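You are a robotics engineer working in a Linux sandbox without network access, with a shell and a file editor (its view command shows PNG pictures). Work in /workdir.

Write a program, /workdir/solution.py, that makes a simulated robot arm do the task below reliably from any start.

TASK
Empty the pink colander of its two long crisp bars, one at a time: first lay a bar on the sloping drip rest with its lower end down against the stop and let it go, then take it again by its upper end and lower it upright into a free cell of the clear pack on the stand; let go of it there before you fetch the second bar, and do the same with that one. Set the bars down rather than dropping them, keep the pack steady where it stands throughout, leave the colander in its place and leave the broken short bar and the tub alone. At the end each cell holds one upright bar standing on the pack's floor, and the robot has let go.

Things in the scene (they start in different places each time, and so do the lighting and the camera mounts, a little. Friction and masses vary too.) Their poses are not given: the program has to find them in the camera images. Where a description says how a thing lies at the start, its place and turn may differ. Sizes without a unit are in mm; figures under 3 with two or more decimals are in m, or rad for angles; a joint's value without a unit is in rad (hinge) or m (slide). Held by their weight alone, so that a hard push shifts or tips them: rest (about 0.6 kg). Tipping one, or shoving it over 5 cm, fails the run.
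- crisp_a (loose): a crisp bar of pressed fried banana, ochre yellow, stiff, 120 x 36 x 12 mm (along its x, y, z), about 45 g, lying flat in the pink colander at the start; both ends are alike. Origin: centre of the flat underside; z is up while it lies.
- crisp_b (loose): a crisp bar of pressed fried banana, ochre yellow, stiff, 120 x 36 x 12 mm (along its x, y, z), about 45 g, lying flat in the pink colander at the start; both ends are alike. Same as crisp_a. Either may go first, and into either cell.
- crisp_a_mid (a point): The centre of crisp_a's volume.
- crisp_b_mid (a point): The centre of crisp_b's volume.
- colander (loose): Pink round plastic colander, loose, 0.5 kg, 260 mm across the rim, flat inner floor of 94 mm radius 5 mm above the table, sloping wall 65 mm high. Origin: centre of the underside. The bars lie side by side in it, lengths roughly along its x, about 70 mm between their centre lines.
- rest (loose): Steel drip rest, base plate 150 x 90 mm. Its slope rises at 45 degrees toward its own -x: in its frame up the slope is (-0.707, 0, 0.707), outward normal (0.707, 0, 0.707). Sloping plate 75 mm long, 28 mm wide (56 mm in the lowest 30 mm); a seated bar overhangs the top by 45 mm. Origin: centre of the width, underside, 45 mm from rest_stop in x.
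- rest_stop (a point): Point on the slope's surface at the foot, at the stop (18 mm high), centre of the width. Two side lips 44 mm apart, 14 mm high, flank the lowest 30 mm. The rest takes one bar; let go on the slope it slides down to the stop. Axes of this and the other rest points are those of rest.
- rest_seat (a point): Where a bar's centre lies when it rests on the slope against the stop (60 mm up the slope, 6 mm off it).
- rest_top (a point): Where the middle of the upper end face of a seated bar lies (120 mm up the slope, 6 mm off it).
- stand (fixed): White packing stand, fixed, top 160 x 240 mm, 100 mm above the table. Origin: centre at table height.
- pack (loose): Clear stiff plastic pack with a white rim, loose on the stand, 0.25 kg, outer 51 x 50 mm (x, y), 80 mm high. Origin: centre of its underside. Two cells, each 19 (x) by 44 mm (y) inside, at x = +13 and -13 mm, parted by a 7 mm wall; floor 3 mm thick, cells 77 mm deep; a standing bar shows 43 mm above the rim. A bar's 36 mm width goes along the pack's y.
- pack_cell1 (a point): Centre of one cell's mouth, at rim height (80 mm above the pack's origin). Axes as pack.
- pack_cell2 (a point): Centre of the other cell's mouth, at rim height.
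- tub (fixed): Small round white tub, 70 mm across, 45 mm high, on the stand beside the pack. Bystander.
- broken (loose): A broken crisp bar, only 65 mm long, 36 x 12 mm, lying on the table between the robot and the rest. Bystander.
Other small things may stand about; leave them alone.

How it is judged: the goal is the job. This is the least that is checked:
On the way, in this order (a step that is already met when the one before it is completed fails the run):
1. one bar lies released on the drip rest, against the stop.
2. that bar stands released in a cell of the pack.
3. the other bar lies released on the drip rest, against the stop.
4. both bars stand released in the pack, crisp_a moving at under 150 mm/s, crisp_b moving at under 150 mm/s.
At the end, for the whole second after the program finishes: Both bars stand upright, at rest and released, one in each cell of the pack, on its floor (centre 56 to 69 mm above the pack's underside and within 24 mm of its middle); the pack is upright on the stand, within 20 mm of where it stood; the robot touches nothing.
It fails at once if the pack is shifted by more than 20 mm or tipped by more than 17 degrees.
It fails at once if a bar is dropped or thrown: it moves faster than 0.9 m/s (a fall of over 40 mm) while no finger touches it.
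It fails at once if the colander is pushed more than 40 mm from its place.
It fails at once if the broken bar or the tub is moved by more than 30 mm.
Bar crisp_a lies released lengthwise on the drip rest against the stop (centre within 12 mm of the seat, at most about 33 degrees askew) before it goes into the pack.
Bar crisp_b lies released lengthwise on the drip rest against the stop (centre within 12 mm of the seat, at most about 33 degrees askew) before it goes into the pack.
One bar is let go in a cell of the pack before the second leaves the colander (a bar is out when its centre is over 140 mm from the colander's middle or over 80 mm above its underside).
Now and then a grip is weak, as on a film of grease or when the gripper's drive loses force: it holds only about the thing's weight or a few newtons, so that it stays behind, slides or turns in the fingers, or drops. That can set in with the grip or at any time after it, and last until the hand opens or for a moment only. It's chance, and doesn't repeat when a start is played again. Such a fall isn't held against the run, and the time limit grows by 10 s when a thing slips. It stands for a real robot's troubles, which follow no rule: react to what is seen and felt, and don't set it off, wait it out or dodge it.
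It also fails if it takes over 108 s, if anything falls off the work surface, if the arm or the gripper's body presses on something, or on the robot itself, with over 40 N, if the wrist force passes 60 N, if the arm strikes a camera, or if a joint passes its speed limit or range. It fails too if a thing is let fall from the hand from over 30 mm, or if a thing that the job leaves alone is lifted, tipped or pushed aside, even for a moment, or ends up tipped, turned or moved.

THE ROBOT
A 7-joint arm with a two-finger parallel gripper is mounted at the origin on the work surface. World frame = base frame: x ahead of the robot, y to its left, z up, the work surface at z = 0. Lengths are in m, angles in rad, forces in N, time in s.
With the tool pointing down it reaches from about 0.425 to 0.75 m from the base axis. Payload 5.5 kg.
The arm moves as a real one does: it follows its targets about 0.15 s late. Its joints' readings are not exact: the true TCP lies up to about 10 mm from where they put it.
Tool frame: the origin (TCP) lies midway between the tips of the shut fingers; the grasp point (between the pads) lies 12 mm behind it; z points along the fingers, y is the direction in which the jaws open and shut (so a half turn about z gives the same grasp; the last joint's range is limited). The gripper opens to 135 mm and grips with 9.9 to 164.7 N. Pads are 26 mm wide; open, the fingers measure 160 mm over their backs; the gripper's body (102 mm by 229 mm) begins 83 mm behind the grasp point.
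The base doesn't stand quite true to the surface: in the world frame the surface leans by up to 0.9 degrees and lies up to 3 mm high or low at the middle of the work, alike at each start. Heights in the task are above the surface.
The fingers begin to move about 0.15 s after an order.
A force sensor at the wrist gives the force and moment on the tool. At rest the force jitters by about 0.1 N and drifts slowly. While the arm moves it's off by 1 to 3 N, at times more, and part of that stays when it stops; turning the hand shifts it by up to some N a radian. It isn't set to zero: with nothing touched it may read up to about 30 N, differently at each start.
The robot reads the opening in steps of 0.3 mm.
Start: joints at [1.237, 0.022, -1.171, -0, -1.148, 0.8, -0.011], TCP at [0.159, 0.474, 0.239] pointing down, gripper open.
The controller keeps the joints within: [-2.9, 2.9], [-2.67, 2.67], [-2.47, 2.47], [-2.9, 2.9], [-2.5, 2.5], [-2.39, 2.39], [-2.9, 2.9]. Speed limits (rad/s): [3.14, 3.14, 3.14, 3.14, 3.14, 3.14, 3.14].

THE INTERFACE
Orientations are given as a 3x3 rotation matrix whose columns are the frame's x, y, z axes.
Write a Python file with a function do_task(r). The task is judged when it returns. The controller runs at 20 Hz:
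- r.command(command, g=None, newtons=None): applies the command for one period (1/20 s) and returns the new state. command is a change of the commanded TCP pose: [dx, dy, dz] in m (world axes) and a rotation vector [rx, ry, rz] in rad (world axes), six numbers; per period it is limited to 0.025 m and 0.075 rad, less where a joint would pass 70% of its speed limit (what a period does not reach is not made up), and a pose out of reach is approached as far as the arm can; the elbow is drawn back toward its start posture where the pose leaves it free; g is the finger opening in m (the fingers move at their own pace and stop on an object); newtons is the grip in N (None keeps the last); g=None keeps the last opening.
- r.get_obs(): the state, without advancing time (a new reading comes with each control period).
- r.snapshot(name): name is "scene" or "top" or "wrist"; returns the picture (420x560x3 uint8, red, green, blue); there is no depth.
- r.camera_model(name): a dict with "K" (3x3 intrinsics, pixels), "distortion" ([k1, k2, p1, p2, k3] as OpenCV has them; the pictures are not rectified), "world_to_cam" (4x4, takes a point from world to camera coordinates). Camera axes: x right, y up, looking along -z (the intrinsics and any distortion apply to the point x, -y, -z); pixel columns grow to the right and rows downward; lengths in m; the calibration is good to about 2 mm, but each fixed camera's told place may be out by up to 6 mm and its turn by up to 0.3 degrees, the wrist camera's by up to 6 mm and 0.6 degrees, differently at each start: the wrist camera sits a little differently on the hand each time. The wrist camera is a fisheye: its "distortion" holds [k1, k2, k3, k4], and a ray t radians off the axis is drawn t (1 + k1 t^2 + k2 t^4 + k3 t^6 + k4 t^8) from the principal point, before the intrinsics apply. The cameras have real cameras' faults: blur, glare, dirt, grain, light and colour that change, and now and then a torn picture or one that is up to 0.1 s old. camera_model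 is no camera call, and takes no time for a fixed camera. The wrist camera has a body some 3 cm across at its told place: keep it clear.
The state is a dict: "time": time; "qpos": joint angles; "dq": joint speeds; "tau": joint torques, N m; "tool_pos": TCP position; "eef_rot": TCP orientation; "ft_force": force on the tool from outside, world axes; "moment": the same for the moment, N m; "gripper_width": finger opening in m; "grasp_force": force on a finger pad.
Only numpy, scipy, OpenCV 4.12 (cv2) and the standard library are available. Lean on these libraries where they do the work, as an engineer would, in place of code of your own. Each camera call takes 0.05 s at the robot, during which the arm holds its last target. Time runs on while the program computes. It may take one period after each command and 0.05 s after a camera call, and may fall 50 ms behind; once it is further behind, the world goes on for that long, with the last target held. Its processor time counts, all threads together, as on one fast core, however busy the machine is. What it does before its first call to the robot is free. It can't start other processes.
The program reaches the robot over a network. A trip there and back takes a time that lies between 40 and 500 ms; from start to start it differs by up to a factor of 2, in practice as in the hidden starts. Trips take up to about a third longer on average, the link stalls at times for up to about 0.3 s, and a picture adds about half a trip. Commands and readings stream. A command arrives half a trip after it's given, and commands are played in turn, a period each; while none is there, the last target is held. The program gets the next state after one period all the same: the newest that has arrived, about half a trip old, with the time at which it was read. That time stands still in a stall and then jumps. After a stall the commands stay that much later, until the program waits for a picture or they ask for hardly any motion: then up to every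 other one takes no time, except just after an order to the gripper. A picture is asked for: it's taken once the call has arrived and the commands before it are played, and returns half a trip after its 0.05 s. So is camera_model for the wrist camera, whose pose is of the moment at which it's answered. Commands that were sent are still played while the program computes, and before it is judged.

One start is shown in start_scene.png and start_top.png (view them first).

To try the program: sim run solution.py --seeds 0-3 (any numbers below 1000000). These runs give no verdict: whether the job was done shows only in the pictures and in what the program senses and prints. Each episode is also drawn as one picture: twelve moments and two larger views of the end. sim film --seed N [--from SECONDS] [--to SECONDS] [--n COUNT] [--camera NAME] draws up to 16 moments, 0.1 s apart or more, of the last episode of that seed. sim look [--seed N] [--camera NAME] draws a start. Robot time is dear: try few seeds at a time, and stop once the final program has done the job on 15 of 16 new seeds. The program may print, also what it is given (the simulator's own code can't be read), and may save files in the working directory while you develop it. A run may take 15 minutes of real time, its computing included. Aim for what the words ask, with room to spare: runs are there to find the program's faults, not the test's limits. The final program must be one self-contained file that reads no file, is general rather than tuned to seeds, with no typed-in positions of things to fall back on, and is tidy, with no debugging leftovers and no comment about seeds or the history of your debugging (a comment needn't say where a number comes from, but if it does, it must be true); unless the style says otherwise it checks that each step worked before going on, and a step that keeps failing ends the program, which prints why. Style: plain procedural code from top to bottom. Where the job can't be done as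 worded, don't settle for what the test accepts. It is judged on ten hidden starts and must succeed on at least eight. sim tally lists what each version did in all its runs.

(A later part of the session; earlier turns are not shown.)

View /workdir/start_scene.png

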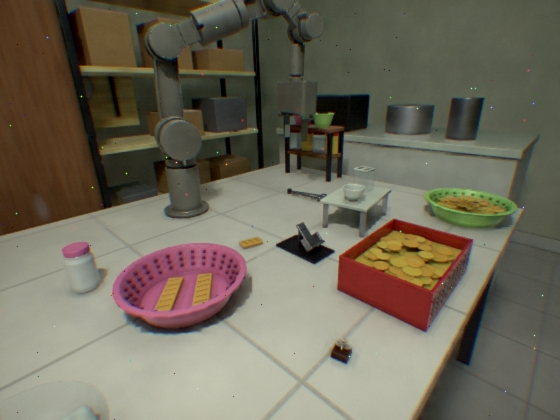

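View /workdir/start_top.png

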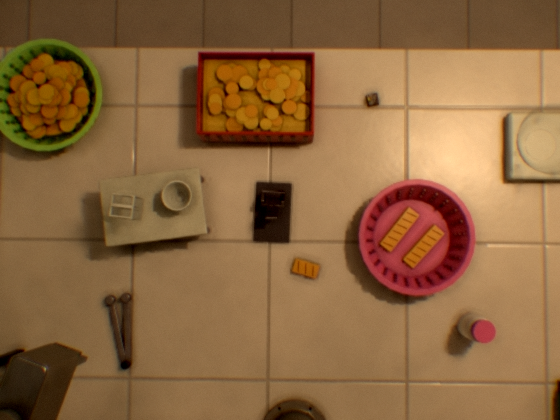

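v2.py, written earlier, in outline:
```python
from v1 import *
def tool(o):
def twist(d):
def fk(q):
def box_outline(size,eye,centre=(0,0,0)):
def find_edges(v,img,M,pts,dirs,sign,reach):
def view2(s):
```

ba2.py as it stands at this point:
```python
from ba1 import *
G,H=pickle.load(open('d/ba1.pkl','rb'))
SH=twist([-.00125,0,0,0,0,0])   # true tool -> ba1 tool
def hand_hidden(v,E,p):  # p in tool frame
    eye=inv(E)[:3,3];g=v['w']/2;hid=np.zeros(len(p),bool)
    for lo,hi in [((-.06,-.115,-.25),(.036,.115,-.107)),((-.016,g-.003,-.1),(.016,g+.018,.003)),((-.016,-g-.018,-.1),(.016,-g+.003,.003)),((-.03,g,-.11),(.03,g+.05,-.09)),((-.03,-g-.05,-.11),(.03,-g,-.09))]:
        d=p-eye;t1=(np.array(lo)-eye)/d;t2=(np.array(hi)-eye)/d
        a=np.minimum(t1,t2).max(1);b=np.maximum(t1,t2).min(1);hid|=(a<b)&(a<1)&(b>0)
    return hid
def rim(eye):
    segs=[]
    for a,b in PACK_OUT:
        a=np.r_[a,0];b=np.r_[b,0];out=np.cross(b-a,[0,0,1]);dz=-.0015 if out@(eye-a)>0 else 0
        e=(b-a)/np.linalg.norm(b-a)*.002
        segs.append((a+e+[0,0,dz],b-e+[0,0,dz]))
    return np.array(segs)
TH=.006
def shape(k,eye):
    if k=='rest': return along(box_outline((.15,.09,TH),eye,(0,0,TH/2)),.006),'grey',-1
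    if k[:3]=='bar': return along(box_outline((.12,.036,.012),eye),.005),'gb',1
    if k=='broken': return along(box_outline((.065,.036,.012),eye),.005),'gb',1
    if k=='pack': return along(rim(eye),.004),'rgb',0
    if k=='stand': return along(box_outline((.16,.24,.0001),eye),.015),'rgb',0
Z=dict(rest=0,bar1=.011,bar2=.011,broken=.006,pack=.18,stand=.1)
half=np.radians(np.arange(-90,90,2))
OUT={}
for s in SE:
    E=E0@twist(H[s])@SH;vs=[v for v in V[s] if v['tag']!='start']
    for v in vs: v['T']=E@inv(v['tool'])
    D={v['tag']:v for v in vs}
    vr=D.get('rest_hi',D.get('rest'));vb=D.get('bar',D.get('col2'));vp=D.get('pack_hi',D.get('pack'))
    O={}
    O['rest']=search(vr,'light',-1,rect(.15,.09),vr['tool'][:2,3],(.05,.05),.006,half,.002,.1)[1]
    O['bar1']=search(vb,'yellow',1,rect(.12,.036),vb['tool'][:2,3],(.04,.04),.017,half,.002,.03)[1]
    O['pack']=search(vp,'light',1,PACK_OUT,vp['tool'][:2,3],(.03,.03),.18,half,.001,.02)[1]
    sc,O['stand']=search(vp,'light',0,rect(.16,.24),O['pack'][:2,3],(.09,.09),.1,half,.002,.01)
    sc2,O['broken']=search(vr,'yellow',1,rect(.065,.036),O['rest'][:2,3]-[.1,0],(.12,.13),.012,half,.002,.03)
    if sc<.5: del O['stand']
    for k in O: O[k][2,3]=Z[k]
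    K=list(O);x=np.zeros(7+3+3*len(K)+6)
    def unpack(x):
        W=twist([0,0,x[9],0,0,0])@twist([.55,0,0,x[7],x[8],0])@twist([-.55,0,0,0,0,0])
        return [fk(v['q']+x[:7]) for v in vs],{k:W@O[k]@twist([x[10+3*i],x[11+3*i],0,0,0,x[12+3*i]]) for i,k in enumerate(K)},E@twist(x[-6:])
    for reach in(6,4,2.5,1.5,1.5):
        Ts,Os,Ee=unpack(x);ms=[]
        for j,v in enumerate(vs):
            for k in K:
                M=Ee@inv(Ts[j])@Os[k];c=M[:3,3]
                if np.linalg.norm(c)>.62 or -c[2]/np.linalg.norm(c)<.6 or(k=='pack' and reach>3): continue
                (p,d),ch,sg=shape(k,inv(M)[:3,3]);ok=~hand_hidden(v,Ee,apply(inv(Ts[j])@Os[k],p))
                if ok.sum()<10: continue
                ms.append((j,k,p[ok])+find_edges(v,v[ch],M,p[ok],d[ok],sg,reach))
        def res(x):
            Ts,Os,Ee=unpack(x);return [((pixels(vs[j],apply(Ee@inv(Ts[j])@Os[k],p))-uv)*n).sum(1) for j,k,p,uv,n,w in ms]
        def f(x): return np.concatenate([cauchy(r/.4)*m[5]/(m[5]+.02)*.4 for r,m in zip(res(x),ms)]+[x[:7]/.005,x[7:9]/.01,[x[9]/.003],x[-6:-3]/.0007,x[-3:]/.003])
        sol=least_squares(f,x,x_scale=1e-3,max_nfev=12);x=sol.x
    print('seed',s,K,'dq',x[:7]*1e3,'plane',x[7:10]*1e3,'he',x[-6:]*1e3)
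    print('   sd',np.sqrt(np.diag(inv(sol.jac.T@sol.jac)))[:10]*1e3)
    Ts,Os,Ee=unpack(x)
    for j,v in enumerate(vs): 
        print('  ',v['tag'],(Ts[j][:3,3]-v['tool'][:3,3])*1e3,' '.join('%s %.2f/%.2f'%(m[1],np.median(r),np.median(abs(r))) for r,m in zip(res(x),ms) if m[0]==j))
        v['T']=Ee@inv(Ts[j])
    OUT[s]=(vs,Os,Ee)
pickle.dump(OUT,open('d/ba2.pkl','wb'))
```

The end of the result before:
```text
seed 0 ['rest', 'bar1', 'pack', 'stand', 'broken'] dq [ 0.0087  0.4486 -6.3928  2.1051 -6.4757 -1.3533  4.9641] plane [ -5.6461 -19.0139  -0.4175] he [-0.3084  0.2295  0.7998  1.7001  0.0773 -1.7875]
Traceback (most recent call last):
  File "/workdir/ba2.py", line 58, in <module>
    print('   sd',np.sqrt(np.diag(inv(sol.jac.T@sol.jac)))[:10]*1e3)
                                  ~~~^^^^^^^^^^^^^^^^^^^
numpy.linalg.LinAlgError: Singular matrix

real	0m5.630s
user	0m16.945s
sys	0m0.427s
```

```bash
cd /workdir; sed -i 's/inv(sol.jac.T@sol.jac)))\[:10\]/np.linalg.pinv(sol.jac.T@sol.jac)))[:10]/' ba2.py; time OMP_NUM_THREADS=1 OPENBLAS_NUM_THREADS=1 python3 ba2.py
```

```text
seed 0 ['rest', 'bar1', 'pack', 'stand', 'broken'] dq [ 0.0087  0.4494 -6.3918  2.105  -6.4783 -1.3542  4.9645] plane [ -5.6402 -19.0175  -0.4164] he [-0.3079  0.2299  0.7994  1.7023  0.0767 -1.7868]
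   sd [4.9997 2.0851 1.9145 0.8034 2.6126 2.7117 2.666  1.5713 3.296  1.1912]
   col [-5.1818 -1.7076 -4.0989] rest 0.14/0.54 bar1 -0.38/0.38 broken -0.41/0.41
   col2 [-5.8835 -2.0684 -3.9541] bar1 -0.11/0.14 broken -0.17/1.27
   rest [-4.7437  1.621  -4.1566] rest 0.14/0.14 bar1 -0.08/0.11 stand -0.33/0.50 broken -0.23/0.30
   rest2 [-5.7162  1.7889 -4.0401] rest 0.26/0.26 bar1 -0.25/0.25 stand -0.18/0.30 broken 0.38/0.43
   rest3 [-3.6115  0.9643 -2.0047] rest 0.13/0.23 bar1 -0.73/0.75 stand -0.04/0.25 broken -0.06/1.03
   rest4 [-2.5314  4.0466 -5.697 ] rest 0.07/0.25 bar1 -0.57/0.84 stand -0.09/0.32 broken -0.04/1.07
   pack [-3.5117  2.5944 -4.1832] rest 0.05/0.10 stand -0.23/0.32 broken -0.04/0.17
   pack2 [-4.3045  3.0232 -4.1643] rest 0.08/0.19 stand -0.17/0.28 broken -0.14/0.26
   pack3 [-4.3087  3.0249 -4.1414] rest 0.20/0.21 stand -0.57/0.57
   pack4 [-4.3205  3.0168 -4.1377] rest 0.16/0.31 stand -0.21/0.27 broken -0.39/0.41
   pack5 [-4.3144  3.0142 -4.1473] rest 0.15/0.25 stand -0.14/0.28 broken -0.38/0.83
seed 1 ['rest', 'bar1', 'pack', 'stand', 'broken'] dq [ 0.0057  2.9167 -3.5473  5.6286 -3.0088  4.9585  2.3183] plane [ -8.7637 -24.5569  -0.2514] he [-0.3938  0.1215 -0.2774  0.4166 -0.0708 -0.834 ]
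   sd [4.9996 3.5978 2.8941 1.9057 3.742  3.37   2.7904 2.1621 5.5463 1.6911]
   tub [-5.0822 -0.1779 -4.0822] stand -0.09/0.44 broken -0.74/0.79
   pack_hi [-4.9935 -0.4017 -4.1544] stand -0.14/0.15 broken -0.26/0.65
   pack_lo [-5.7052 -0.6594 -4.1678] stand -0.08/0.16 broken -0.11/0.67
   rest_hi [-4.1356  3.1414 -3.9395] rest 0.08/0.15 bar1 -0.16/0.17 stand -0.11/0.17 broken -0.23/0.23
   rest_in [-4.4813  2.7545 -2.5777] rest 0.18/0.18 bar1 -0.45/0.86 broken -0.22/0.70
   rest_out [-4.5111  3.6945 -5.1907] rest 0.08/0.15 bar1 -0.18/0.18 broken -0.30/0.34
   bar [-5.341   3.7811 -5.4757] rest 0.23/0.23 bar1 -0.34/0.37
seed 9 ['rest', 'bar1', 'pack', 'broken'] dq [ 0.0068  0.8118 -4.7652  6.5696 -4.1092  4.2176  1.4304] plane [ 8.1045 -1.631   0.476 ] he [-0.2585  0.2559  0.2481 -0.6673 -0.845  -0.5149]
   sd [4.9999 3.832  3.3939 2.187  3.8144 3.713  2.9298 3.6133 6.7636 1.6778]
   tub [-5.9944  0.0425 -3.3553] rest 0.05/0.08 broken -0.25/0.64
   pack_hi [-5.8581 -0.911  -3.4036] rest 0.04/0.11 broken 0.02/0.96
   pack_lo [-6.4876 -1.1716 -3.403 ] rest 0.06/0.08
   rest_hi [-5.7481  2.1    -3.1825] rest 0.00/0.12 bar1 -0.06/0.08 broken 0.15/0.51
   rest_in [-6.0207  2.1061 -1.2634] rest 0.06/0.26 bar1 -0.52/0.52 broken 0.04/0.50
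   rest_out [-6.1626  1.8261 -4.9589] rest 0.06/0.14 bar1 -0.19/0.19 broken 0.23/0.55
   bar [-6.0474  4.0031 -4.7711] bar1 -0.05/0.06 broken 0.11/0.48
seed 11 ['rest', 'bar1', 'pack', 'stand', 'broken'] dq [ 0.0192  1.7596 -6.8528  4.2692 -2.4916  0.6155  3.6281] plane [ -8.4933 -23.6663  -1.4725] he [ 0.1239  0.3616  0.6721 -2.1525  1.2138 -1.3075]
   sd [4.9996 3.586  3.2953 2.0264 3.7205 3.5344 3.1151 2.4673 4.7305 1.7934]
   tub [-0.7713  4.0069 -4.5555] rest 0.01/0.11 stand -0.16/0.17 broken -0.58/0.58
   pack_hi [-1.2015  3.9272 -4.3779] rest 0.07/0.08 stand -0.09/0.17 broken -0.55/0.55
   pack_lo [-1.7252  4.5822 -4.4238] rest 0.12/0.13 stand -0.24/0.33 broken -0.61/0.61
   rest_hi [-2.8782  2.8313 -4.6522] rest 0.10/0.17 stand -0.03/0.21 broken -0.23/0.23
   rest_in [-3.4533  2.8496 -3.4221] rest 0.28/0.35 stand -0.04/0.38 broken -0.32/0.40
   rest_out [-3.536   3.0794 -5.9429] rest 0.26/0.28 stand -0.09/0.21 broken -0.31/0.31
   bar [-5.844  -0.5149 -5.4775] bar1 -0.08/0.08
seed 17 ['rest', 'bar1', 'pack', 'stand', 'broken'] dq [-0.015  -2.0652 -6.7205  2.0533 -5.9373  1.6736  2.2904] plane [ -7.0923 -12.9992   1.2593] he [-0.4628 -0.4669  0.7569 -2.2588 -2.9921 -0.835 ]
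   sd [4.9998 3.4633 2.8286 1.6668 3.7129 3.2736 3.0011 2.194  3.9881 1.7164]
   tub [-3.8143  4.329  -2.8372] rest -0.04/0.14 stand -0.54/0.56 broken -0.26/0.55
   pack_hi [-4.2801  3.95   -2.8588] rest 0.14/0.16 stand -0.44/0.47 broken -0.06/0.56
   pack_lo [-4.693   4.2922 -2.8415] stand -0.45/0.49 broken -0.47/0.80
   rest_hi [-4.9354  1.9947 -2.7788] rest -0.01/0.35 bar1 -0.42/0.45 stand -0.06/0.29 broken -0.05/0.54
   rest_in [-4.398   1.9935 -0.9893] rest 0.01/0.38 bar1 -0.16/0.53 stand -0.07/0.48 broken -0.16/0.59
   rest_out [-5.8416  1.4597 -4.4356] rest 0.04/0.10 stand 0.01/0.25 broken -0.02/0.41
   bar [-6.5697 -1.9248 -4.2546] bar1 -0.13/0.17
seed 18 ['rest', 'bar1', 'pack', 'stand', 'broken'] dq [-0.0028  0.8048 -3.6534  4.8131 -3.6799  4.5556  1.107 ] plane [-1.7714  0.3709  1.0378] he [-0.0237  0.1684  0.0311  1.1222 -0.5857 -0.3978]
   sd [5.     3.5672 3.4122 1.5054 3.6109 3.4057 2.8164 2.0846 5.5549 1.5859]
   tub [-5.3087  0.3433 -2.6707] rest 0.09/0.12 stand -0.22/0.29 broken 0.08/0.73
   pack_hi [-5.1711 -0.1264 -2.8044] rest -0.04/0.13 stand -0.01/0.43
   pack_lo [-5.7189 -0.2331 -2.7921] rest 0.02/0.12 stand 0.07/0.33 broken -0.60/0.69
   rest_hi [-4.6459  2.684  -2.569 ] rest 0.06/0.11 bar1 -0.43/0.43 stand -0.26/0.30 broken 0.28/0.49
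   rest_in [-5.2977  2.0525 -1.3064] rest 0.32/0.32 bar1 -0.29/0.46 stand -0.38/0.59 broken 0.15/0.75
   rest_out [-4.2986  3.8974 -3.1926] rest 0.20/0.21 bar1 -0.44/0.46 stand -0.08/0.11 broken -0.15/0.50
   bar [-3.0354  5.4676 -4.0112] bar1 -0.05/0.06
seed 2 ['rest', 'bar1', 'pack', 'stand', 'broken'] dq [ 0.0057 -2.4917 -4.83    7.5945 -3.0931  3.9356  1.0897] plane [  0.5915 -19.0539   2.1873] he [-0.2549  0.1387 -0.2112  0.4511 -0.1779 -0.393 ]
   sd [4.9998 3.3812 3.0743 1.6163 3.674  3.4259 2.9139 2.0766 4.4211 1.3461]
   tub [-0.8197  5.7938 -1.3757] stand -0.28/0.38 broken -0.51/0.51
   pack_hi [-1.3484  5.7729 -1.4516] rest 0.27/0.41 stand -0.24/0.27 broken -0.28/0.32
   pack_lo [-1.4408  6.1443 -1.4634] rest 0.23/0.32 stand -0.46/0.46 broken -0.29/0.33
   rest_hi [-4.6214  3.6554 -1.4143] rest 0.11/0.28 bar1 -0.16/0.62 stand -0.37/0.42 broken -0.25/0.26
   rest_in [-4.3125  3.5854  0.441 ] rest 0.10/0.24 bar1 -0.53/0.58 stand -0.08/0.32 broken -0.60/0.60
   rest_out [-5.0893  3.4164 -3.1948] rest 0.17/0.23 bar1 -0.29/0.75 stand -0.11/0.22 broken -0.39/0.39
   bar [-6.462   0.3714 -2.7481] rest -0.03/0.16 bar1 -0.30/0.41
/workdir/ba2.py:58: RuntimeWarning: invalid value encountered in sqrt
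  print('   sd',np.sqrt(np.diag(np.linalg.pinv(sol.jac.T@sol.jac)))[:10]*1e3)

real	0m24.111s
user	0m23.091s
sys	0m1.007s
```

```bash
cd /workdir; sed -i 's|x\[-6:-3\]/.0007|x[10:-6]/.05,x[-6:-3]/.0007|; s/^TH=.006/TH=.008/' ba2.py; OMP_NUM_THREADS=1 OPENBLAS_NUM_THREADS=1 python3 ba2.py | grep -E "seed|pack_|rest"; cat > t4.py <<'E'
from v2 import *
import pickle,sys
OUT=pickle.load(open('d/ba2.pkl','rb'))
def box(lo,hi):
    c=np.array([[x,y,z] for x in (lo[0],hi[0]) for y in (lo[1],hi[1]) for z in (lo[2],hi[2])])
    return [(c[i],c[i|b]) for i in range(8) for b in (1,2,4) if not i&b]
ZS=float(sys.argv[1])
ims=[]
for s,tag in [(0,'rest3'),(0,'rest4'),(0,'pack4'),(0,'rest2'),(1,'bar'),(0,'col'),(9,'tub'),(11,'rest_in'),(11,'pack_lo')]:
    vs,Os,E=OUT[s];v=[v for v in vs if v['tag']==tag][0];T=Os['rest']
    c=project(v,apply(T,[0.01,0,.04])).astype(int);h=40;k=7;off=c-h
    im=v['rgb'][off[1]:off[1]+2*h,off[0]:off[0]+2*h,::-1];im=cv2.resize(np.clip(im**.6*220,0,255).astype(np.uint8),None,fx=k,fy=k,interpolation=cv2.INTER_CUBIC)
    S=T@pose((.045,0,ZS),0,np.pi/4)
    draw(im,v,T,box((-.075,-.045,0),(.075,.045,.008)),(0,255,0),k,off)
    draw(im,v,S,rect(.075,.028)-[.0375,0],(0,0,255),k,off)
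    draw(im,v,S@pose((0,0,.014)),np.vstack([rect(.03,.006)+[-.015,.025],rect(.03,.006)+[-.015,-.025]]),(0,255,255),k,off)
    draw(im,v,S@pose((0,0,.018)),rect(.006,.056)+[.003,0],(255,255,0),k,off)
    ims.append(im)
cv2.imwrite('d/m.png',np.vstack([np.hstack(ims[i:i+3]) for i in range(0,9,3)]))
for s,(vs,Os,E) in OUT.items():
    print(s,[ (v['tag'],np.round(np.degrees((v['tool']@inv(E)@v['T']@Os['rest'])[:2,2]),2).tolist()) for v in vs[1:]])
E
python3 t4.py 0.035
```

View /workdir/d/m.png

```text
seed 0 ['rest', 'bar1', 'pack', 'stand', 'broken'] dq [ 0.2707  1.8481 -5.0478  1.6799 -4.7909  0.5194  5.3531] plane [ -8.3505 -15.1345  -1.5409] he [-0.8593  0.3576  0.358   1.9138  2.4584 -1.9271]
   col [-4.7196 -1.5267 -4.035 ] rest -0.01/0.22 bar1 -0.30/0.31 broken -0.43/0.43
   rest [-4.286   1.504  -4.0949] rest 0.08/0.11 bar1 -0.08/0.09 pack -0.02/0.73 stand -0.32/0.47 broken -0.28/0.33
   rest2 [-5.2255  1.6566 -4.0058] rest 0.16/0.17 bar1 -0.19/0.20 pack 0.26/0.60 stand -0.15/0.28 broken 0.22/0.38
   rest3 [-3.4772  1.0048 -2.1327] rest 0.09/0.30 bar1 -0.32/0.48 pack -0.25/0.42 stand 0.06/0.34 broken 0.01/1.30
   rest4 [-2.4037  3.7852 -5.3605] rest -0.01/0.21 bar1 -0.34/0.76 pack 1.14/1.16 stand -0.04/0.32 broken 0.48/1.19
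   pack [-3.1366  2.3785 -4.1157] rest -0.03/0.09 pack -0.22/0.28 stand -0.30/0.33 broken -0.06/0.13
   pack2 [-3.8926  2.7735 -4.1018] rest -0.01/0.17 pack 0.07/0.35 stand -0.17/0.22 broken -0.11/0.30
   pack3 [-3.8961  2.7745 -4.0831] rest 0.07/0.15 pack -0.02/0.28 stand -0.51/0.51
   pack4 [-3.9061  2.7673 -4.0805] rest 0.05/0.39 pack 0.05/0.71 stand -0.26/0.37 broken -0.49/0.52
   pack5 [-3.9002  2.7653 -4.0909] rest -0.00/0.32 pack 0.04/0.66 stand -0.03/0.35 broken -0.39/0.83
seed 1 ['rest', 'bar1', 'pack', 'stand', 'broken'] dq [ 0.3902  1.1806 -3.789   6.4887 -2.8596  4.4517  2.2787] plane [ -3.7509 -21.1312  -0.5546] he [-0.7036  0.1946 -0.1394  0.8238  0.0959 -0.8203]
   pack_hi [-5.2196  0.2358 -3.1142] pack -0.44/0.56 stand -0.18/0.18 broken -0.24/0.67
   pack_lo [-5.841   0.0815 -3.1349] pack -0.19/0.58 stand -0.12/0.15 broken -0.10/0.68
   rest_hi [-3.8843  3.7593 -3.0029] rest 0.08/0.13 bar1 -0.13/0.13 stand -0.15/0.19 broken -0.22/0.22
   rest_in [-4.0574  3.3111 -1.6827] rest 0.15/0.15 bar1 -0.63/0.63 broken -0.21/0.81
   rest_out [-4.1443  4.3354 -4.1955] rest 0.06/0.12 bar1 -0.13/0.13 broken -0.30/0.32
   bar [-4.6825  4.3477 -4.5646] rest 0.25/0.25 bar1 -0.24/0.24
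seed 9 ['rest', 'bar1', 'pack', 'broken'] dq [-0.0156  1.396  -0.9455  7.3271 -4.617   3.9303  0.6617] plane [-2.2518 -1.8053  0.2074] he [-0.4264  0.3435  0.435  -0.9967 -1.8617 -0.2382]
   tub [-5.3539  0.8439 -1.8943] rest 0.05/0.10 pack -0.25/0.52 broken -0.29/0.72
   pack_hi [-5.3715 -0.0355 -1.9472] rest 0.04/0.09 pack -0.07/0.63 broken 0.03/0.92
   pack_lo [-5.7915 -0.0826 -1.8819] rest -0.03/0.13 pack 0.25/0.49
   rest_hi [-4.8344  2.6522 -1.7091] rest 0.07/0.12 bar1 -0.07/0.09 pack -0.33/0.73 broken 0.20/0.49
   rest_in [-4.8192  2.6161 -0.1786] rest 0.11/0.25 bar1 -0.58/0.58 broken -0.01/0.32
   rest_out [-5.1571  2.5467 -3.0582] rest 0.15/0.17 bar1 -0.23/0.23 pack 0.47/0.74 broken 0.34/0.65
seed 11 ['rest', 'bar1', 'pack', 'stand', 'broken'] dq [ 0.1102  3.8578 -7.349   2.878  -1.7198 -0.7704  5.0175] plane [ -8.2717 -11.4165  -3.7944] he [ 0.0347  0.6419  0.6129 -1.9085  0.2307 -1.8063]
   tub [-0.6821  2.9652 -5.7962] rest -0.04/0.18 pack -0.42/0.49 stand -0.29/0.29 broken -0.70/0.70
   pack_hi [-1.0056  2.8916 -5.4979] rest -0.00/0.05 pack -0.22/0.27 stand -0.13/0.19 broken -0.51/0.51
   pack_lo [-1.7192  3.6592 -5.5599] rest -0.00/0.07 pack 0.18/0.55 stand -0.25/0.30 broken -0.72/0.72
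   rest_hi [-2.2121  2.033  -5.9561] rest 0.06/0.16 pack -0.27/0.29 stand -0.11/0.30 broken -0.22/0.22
   rest_in [-3.1058  2.1942 -5.0321] rest 0.16/0.21 pack -0.66/0.67 stand -0.21/0.45 broken -0.38/0.48
   rest_out [-3.0715  2.2749 -7.039 ] rest 0.17/0.22 pack -0.23/0.89 stand -0.10/0.22 broken -0.35/0.35
seed 17 ['rest', 'bar1', 'pack', 'stand', 'broken'] dq [-0.0915 -3.2064 -7.8075  1.444  -5.5937  0.4474  1.7067] plane [-6.5715 -9.2418  0.5176] he [-0.8981 -0.7122  0.8229 -0.9164 -2.194  -0.6144]
   tub [-3.7617  3.8576 -2.724 ] rest -0.14/0.19 pack -0.16/0.71 stand -0.41/0.42 broken -0.31/0.54
   pack_hi [-4.1787  3.4891 -2.7963] rest 0.13/0.13 pack -0.06/0.52 stand -0.22/0.29 broken -0.07/0.54
   pack_lo [-4.591   3.8081 -2.8004] pack -0.50/0.81 stand -0.34/0.44 broken -0.49/0.69
   rest_hi [-4.6455  1.5961 -2.5294] rest -0.06/0.38 bar1 -0.41/0.42 pack -0.27/0.33 stand -0.06/0.33 broken -0.08/0.64
   rest_in [-4.0249  1.6358 -0.8505] rest 0.01/0.37 bar1 -0.12/0.58 pack 0.10/0.42 stand -0.20/0.56 broken 0.05/0.68
   rest_out [-5.5691  1.0791 -4.1247] rest 0.01/0.09 stand -0.02/0.29 broken -0.10/0.49
seed 18 ['rest', 'bar1', 'pack', 'stand', 'broken'] dq [ 0.1988  1.1077 -3.6806  4.8602 -2.9708  4.6976  1.2923] plane [-1.544  -3.517   0.4182] he [-0.3852  0.3421  0.0822  0.985   0.6896 -0.4652]
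   tub [-5.0952  0.5739 -2.7698] rest -0.00/0.10 pack -0.19/0.41 stand -0.15/0.33 broken 0.04/0.32
   pack_hi [-4.9968  0.1299 -2.9194] rest -0.13/0.19 pack -0.27/0.46 stand -0.02/0.34
   pack_lo [-5.5561  0.0187 -2.9182] rest -0.04/0.13 pack -0.18/0.55 stand -0.03/0.51 broken -0.77/0.89
   rest_hi [-4.3467  2.783  -2.6536] rest -0.02/0.14 bar1 -0.38/0.38 stand -0.23/0.27 broken 0.30/0.47
   rest_in [-5.0434  2.1833 -1.4813] rest 0.23/0.25 bar1 -0.18/0.35 stand -0.28/0.28 broken 0.27/0.63
   rest_out [-4.0237  3.9394 -3.229 ] rest 0.08/0.15 bar1 -0.25/0.54 stand -0.03/0.11 broken 0.01/0.35
seed 2 ['rest', 'bar1', 'pack', 'stand', 'broken'] dq [ 0.0748 -3.3927 -5.1245  7.4624 -2.5055  3.9131  1.726 ] plane [ -1.5298 -15.0841   1.174 ] he [-0.204  -0.1192 -0.0775 -0.8381 -0.3627 -0.6213]
   pack_hi [-1.2139  5.6321 -1.0535] rest 0.24/0.41 pack -0.35/0.71 stand -0.27/0.29 broken -0.31/0.32
   pack_lo [-1.2571  5.9592 -1.0792] rest 0.12/0.22 pack -0.10/0.66 stand -0.27/0.34 broken -0.26/0.29
   rest_hi [-4.4301  3.6313 -0.991 ] rest 0.10/0.27 bar1 -0.42/0.51 pack -0.52/0.62 stand -0.33/0.42 broken -0.22/0.23
   rest_in [-4.0444  3.5551  0.8213] rest 0.05/0.23 bar1 -0.46/0.49 stand -0.17/0.30 broken -0.56/0.56
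   rest_out [-4.8428  3.4184 -2.7453] rest 0.12/0.24 bar1 -0.35/0.60 stand -0.04/0.18 broken -0.31/0.31
   bar [-6.171   0.5346 -2.279 ] rest -0.20/0.27 bar1 -0.24/0.27
0 [('col2', [-1.52, 0.21]), ('rest', [-1.55, 0.64]), ('rest2', [-1.55, 0.65]), ('rest3', [-1.55, 0.44]), ('rest4', [-1.35, 1.15]), ('pack', [-1.48, 0.82]), ('pack2', [-1.48, 0.83]), ('pack3', [-1.48, 0.83]), ('pack4', [-1.48, 0.83]), ('pack5', [-1.48, 0.83])]
1 [('pack_hi', [-1.97, 0.07]), ('pack_lo', [-1.99, 0.09]), ('rest_hi', [-1.88, 0.62]), ('rest_in', [-1.88, 0.58]), ('rest_out', [-1.86, 0.7]), ('bar', [-1.79, 0.73])]
9 [('pack_hi', [-0.82, 0.0]), ('pack_lo', [-0.84, 0.02]), ('rest_hi', [-0.79, 0.36]), ('rest_in', [-0.78, 0.42]), ('rest_out', [-0.82, 0.35]), ('bar', [-0.64, 0.63])]
11 [('pack_hi', [-1.08, 1.04]), ('pack_lo', [-1.07, 1.05]), ('rest_hi', [-1.3, 0.77]), ('rest_in', [-1.32, 0.7]), ('rest_out', [-1.28, 0.84]), ('bar', [-1.42, 0.34])]
17 [('pack_hi', [-1.0, 0.77]), ('pack_lo', [-1.0, 0.77]), ('rest_hi', [-1.11, 0.57]), ('rest_in', [-1.11, 0.59]), ('rest_out', [-1.11, 0.54]), ('bar', [-1.13, 0.21])]
18 [('pack_hi', [-0.95, -0.03]), ('pack_lo', [-0.96, -0.01]), ('rest_hi', [-0.9, 0.38]), ('rest_in', [-0.92, 0.29]), ('rest_out', [-0.82, 0.53]), ('bar', [-0.59, 0.76])]
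2 [('pack_hi', [-1.0, 0.67]), ('pack_lo', [-0.98, 0.7]), ('rest_hi', [-1.33, 0.46]), ('rest_in', [-1.31, 0.49]), ('rest_out', [-1.37, 0.47]), ('bar', [-1.5, 0.21])]
```

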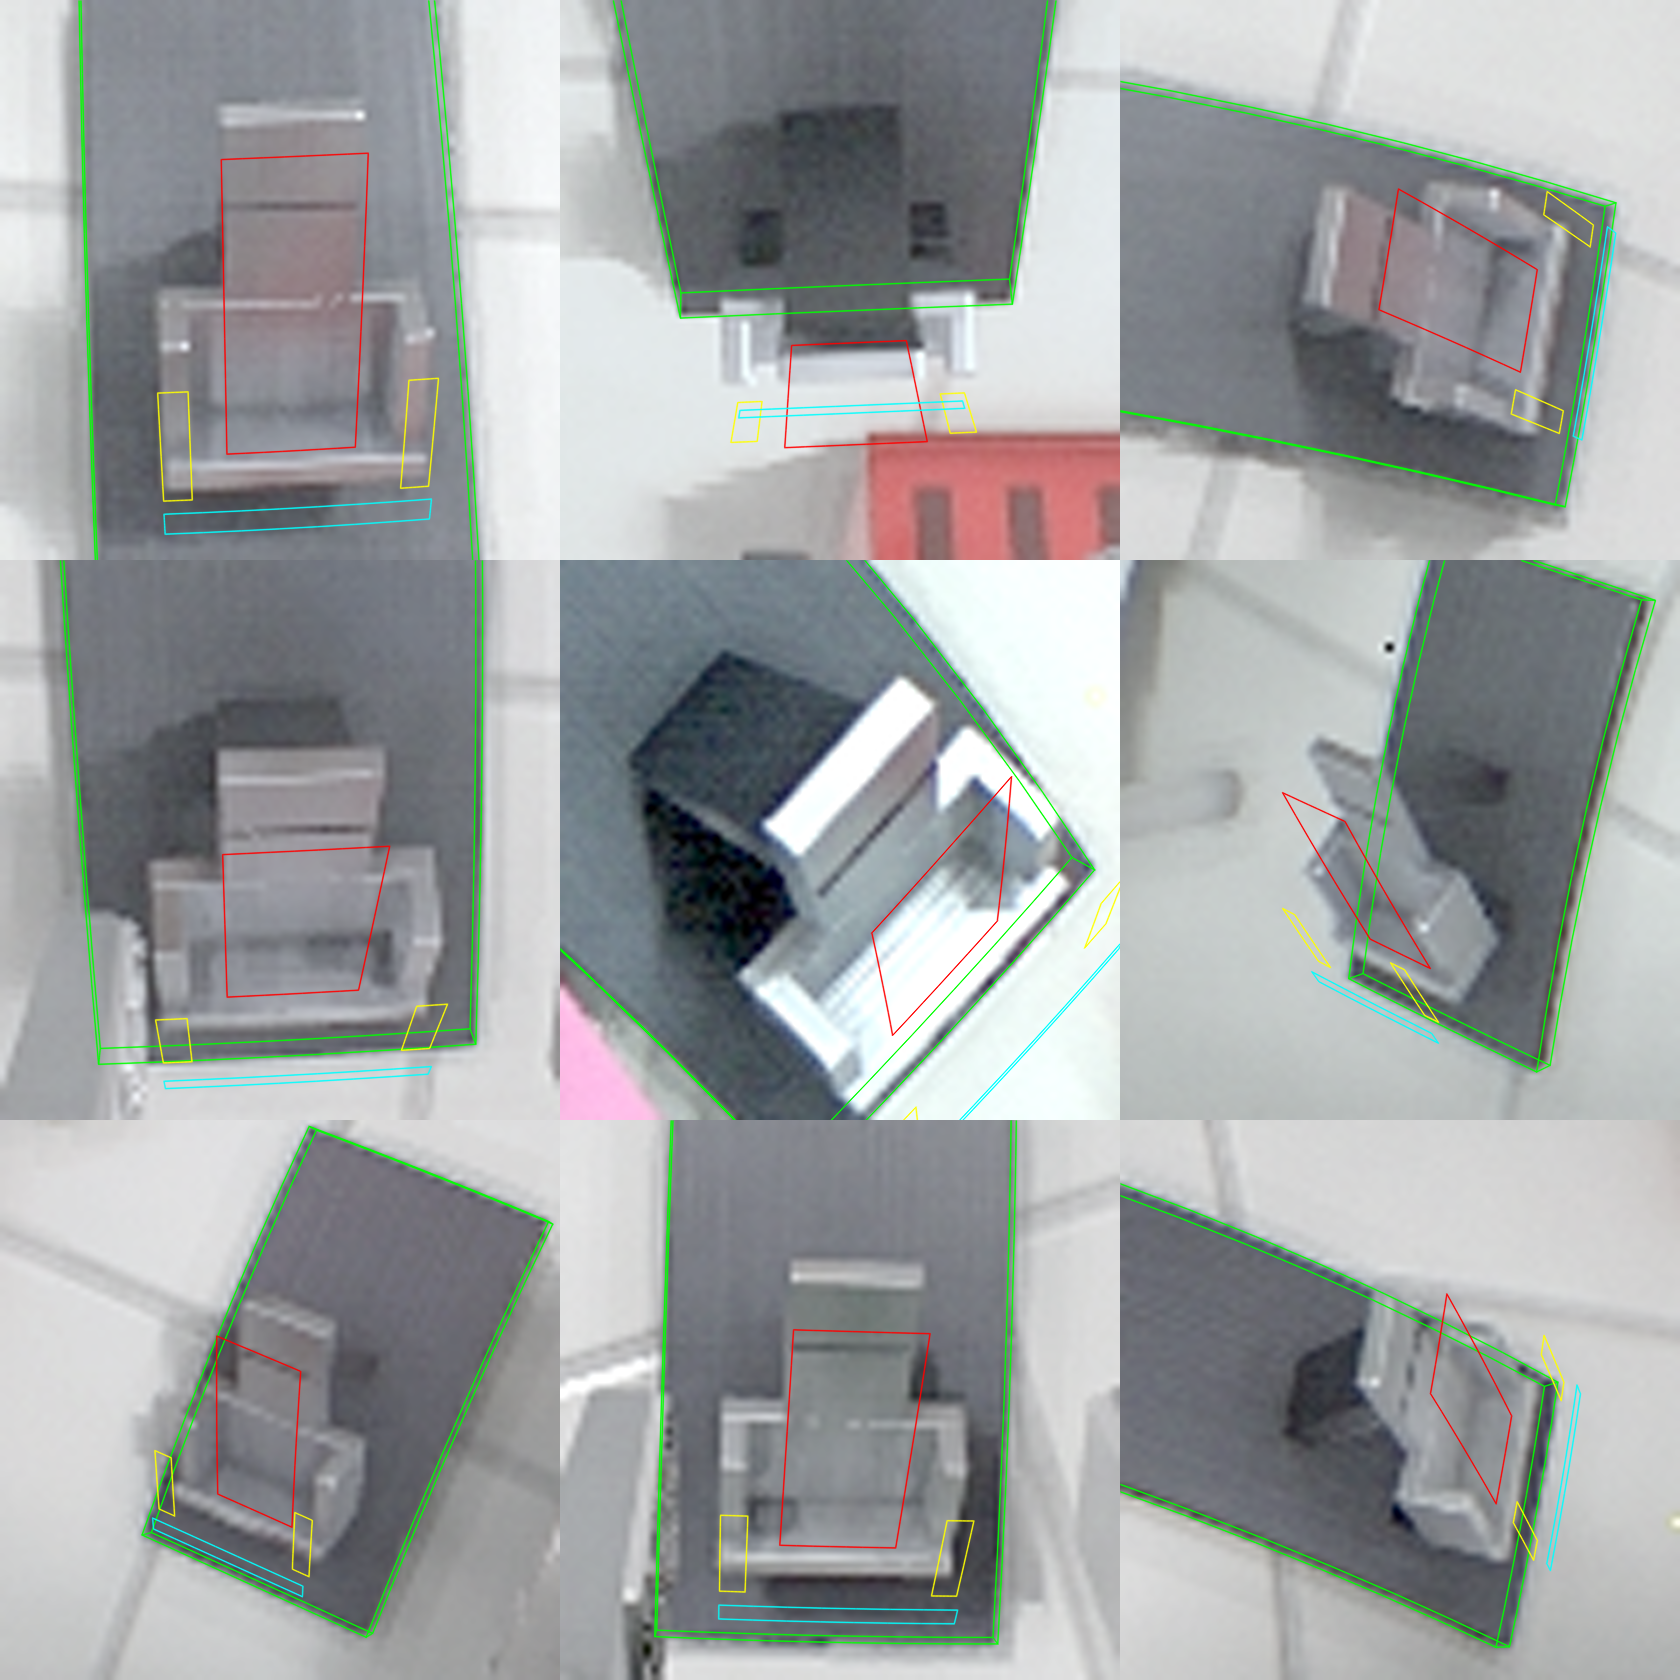

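```bash
cd /workdir; cat > t5.py <<'E'
from v2 import *
import pickle,sys
OUT=pickle.load(open('d/ba2.pkl','rb'))
def L(a,b): return (np.array(a)*1e-3,np.array(b)*1e-3)
groups=dict(top=[L((-75,-13,0),(-75,13,0))],
 sides=[L((-73,s*14,0),(-33,s*14,0)) for s in(1,-1)],
 lips=[L((-29,s*y,14),(-1,s*y,14)) for s in(1,-1) for y in (22,28)]+[L((-30,s*22,14),(-30,s*28,14)) for s in(1,-1)],
 stop=[L((0,-22,18),(0,22,18))],foot=[L((0,-20,0),(0,20,0))],)
xs=np.arange(.025,.045,.0005);zs=np.arange(.02,.042,.0005)
X,Zz=np.meshgrid(xs,zs);grid=np.c_[X.ravel(),0*X.ravel(),Zz.ravel()]
tot={k:0 for k in groups}
for s,(vs,Os,E) in OUT.items():
  for v in vs:
    M=v['T']@Os['rest']
    if np.linalg.norm(M[:3,3])>.5 or -M[2,3]/np.linalg.norm(M[:3,3])<.6: continue
    b=cv2.GaussianBlur(np.log(v['grey']+.1),(0,0),.5);g=(cv2.Sobel(b,-1,1,0)+1j*cv2.Sobel(b,-1,0,1))/8;g/=np.hypot(abs(g),.08);g=g*g;g=np.dstack([g.real,g.imag]).astype(np.float32)
    R=pose((0,0,0),0,np.pi/4)
    for k,segs in groups.items():
        p,d=along(segs,.002);p=apply(R,p);d=apply(R,d)
        uv=pixels(v,apply(M,p+grid[:,None]));t=(pixels(v,apply(M,p+grid[:,None]+1e-4*d))-uv)@[1,1j];t/=abs(t)
        a=cv2.remap(g,uv.astype(np.float32),None,cv2.INTER_LINEAR)@[1,1j]
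        tot[k]=tot[k]+(-(a*np.conj(t*t)).real).mean(1)
tot['all']=sum(tot.values())
ims=[]
for k,t in tot.items():
    print(k,grid[t.argmax()],t.max());ims.append(cv2.resize(cv2.normalize(t.reshape(X.shape),None,0,255,cv2.NORM_MINMAX).astype(np.uint8)[::-1],None,fx=7,fy=7,interpolation=0))
cv2.imwrite('d/m2.png',np.hstack(ims))
E
python3 t5.py; sed -i 's/pose((.045,0,ZS)/pose((float(sys.argv[2]),0,ZS)/' t4.py; python3 t4.py 0.030 0.035 >/dev/null
```

View /workdir/d/m2.png

View /workdir/d/m.png

```text
top [0.0305 0.     0.0225] 18.65737192986582
sides [0.031  0.     0.0235] 11.404549907702403
lips [0.0325 0.     0.0285] 11.33731804552555
stop [0.039  0.     0.0225] 21.90313809869789
foot [0.0445 0.     0.0415] 12.33854711779188
all [0.0365 0.     0.0245] 57.02245783218207
```

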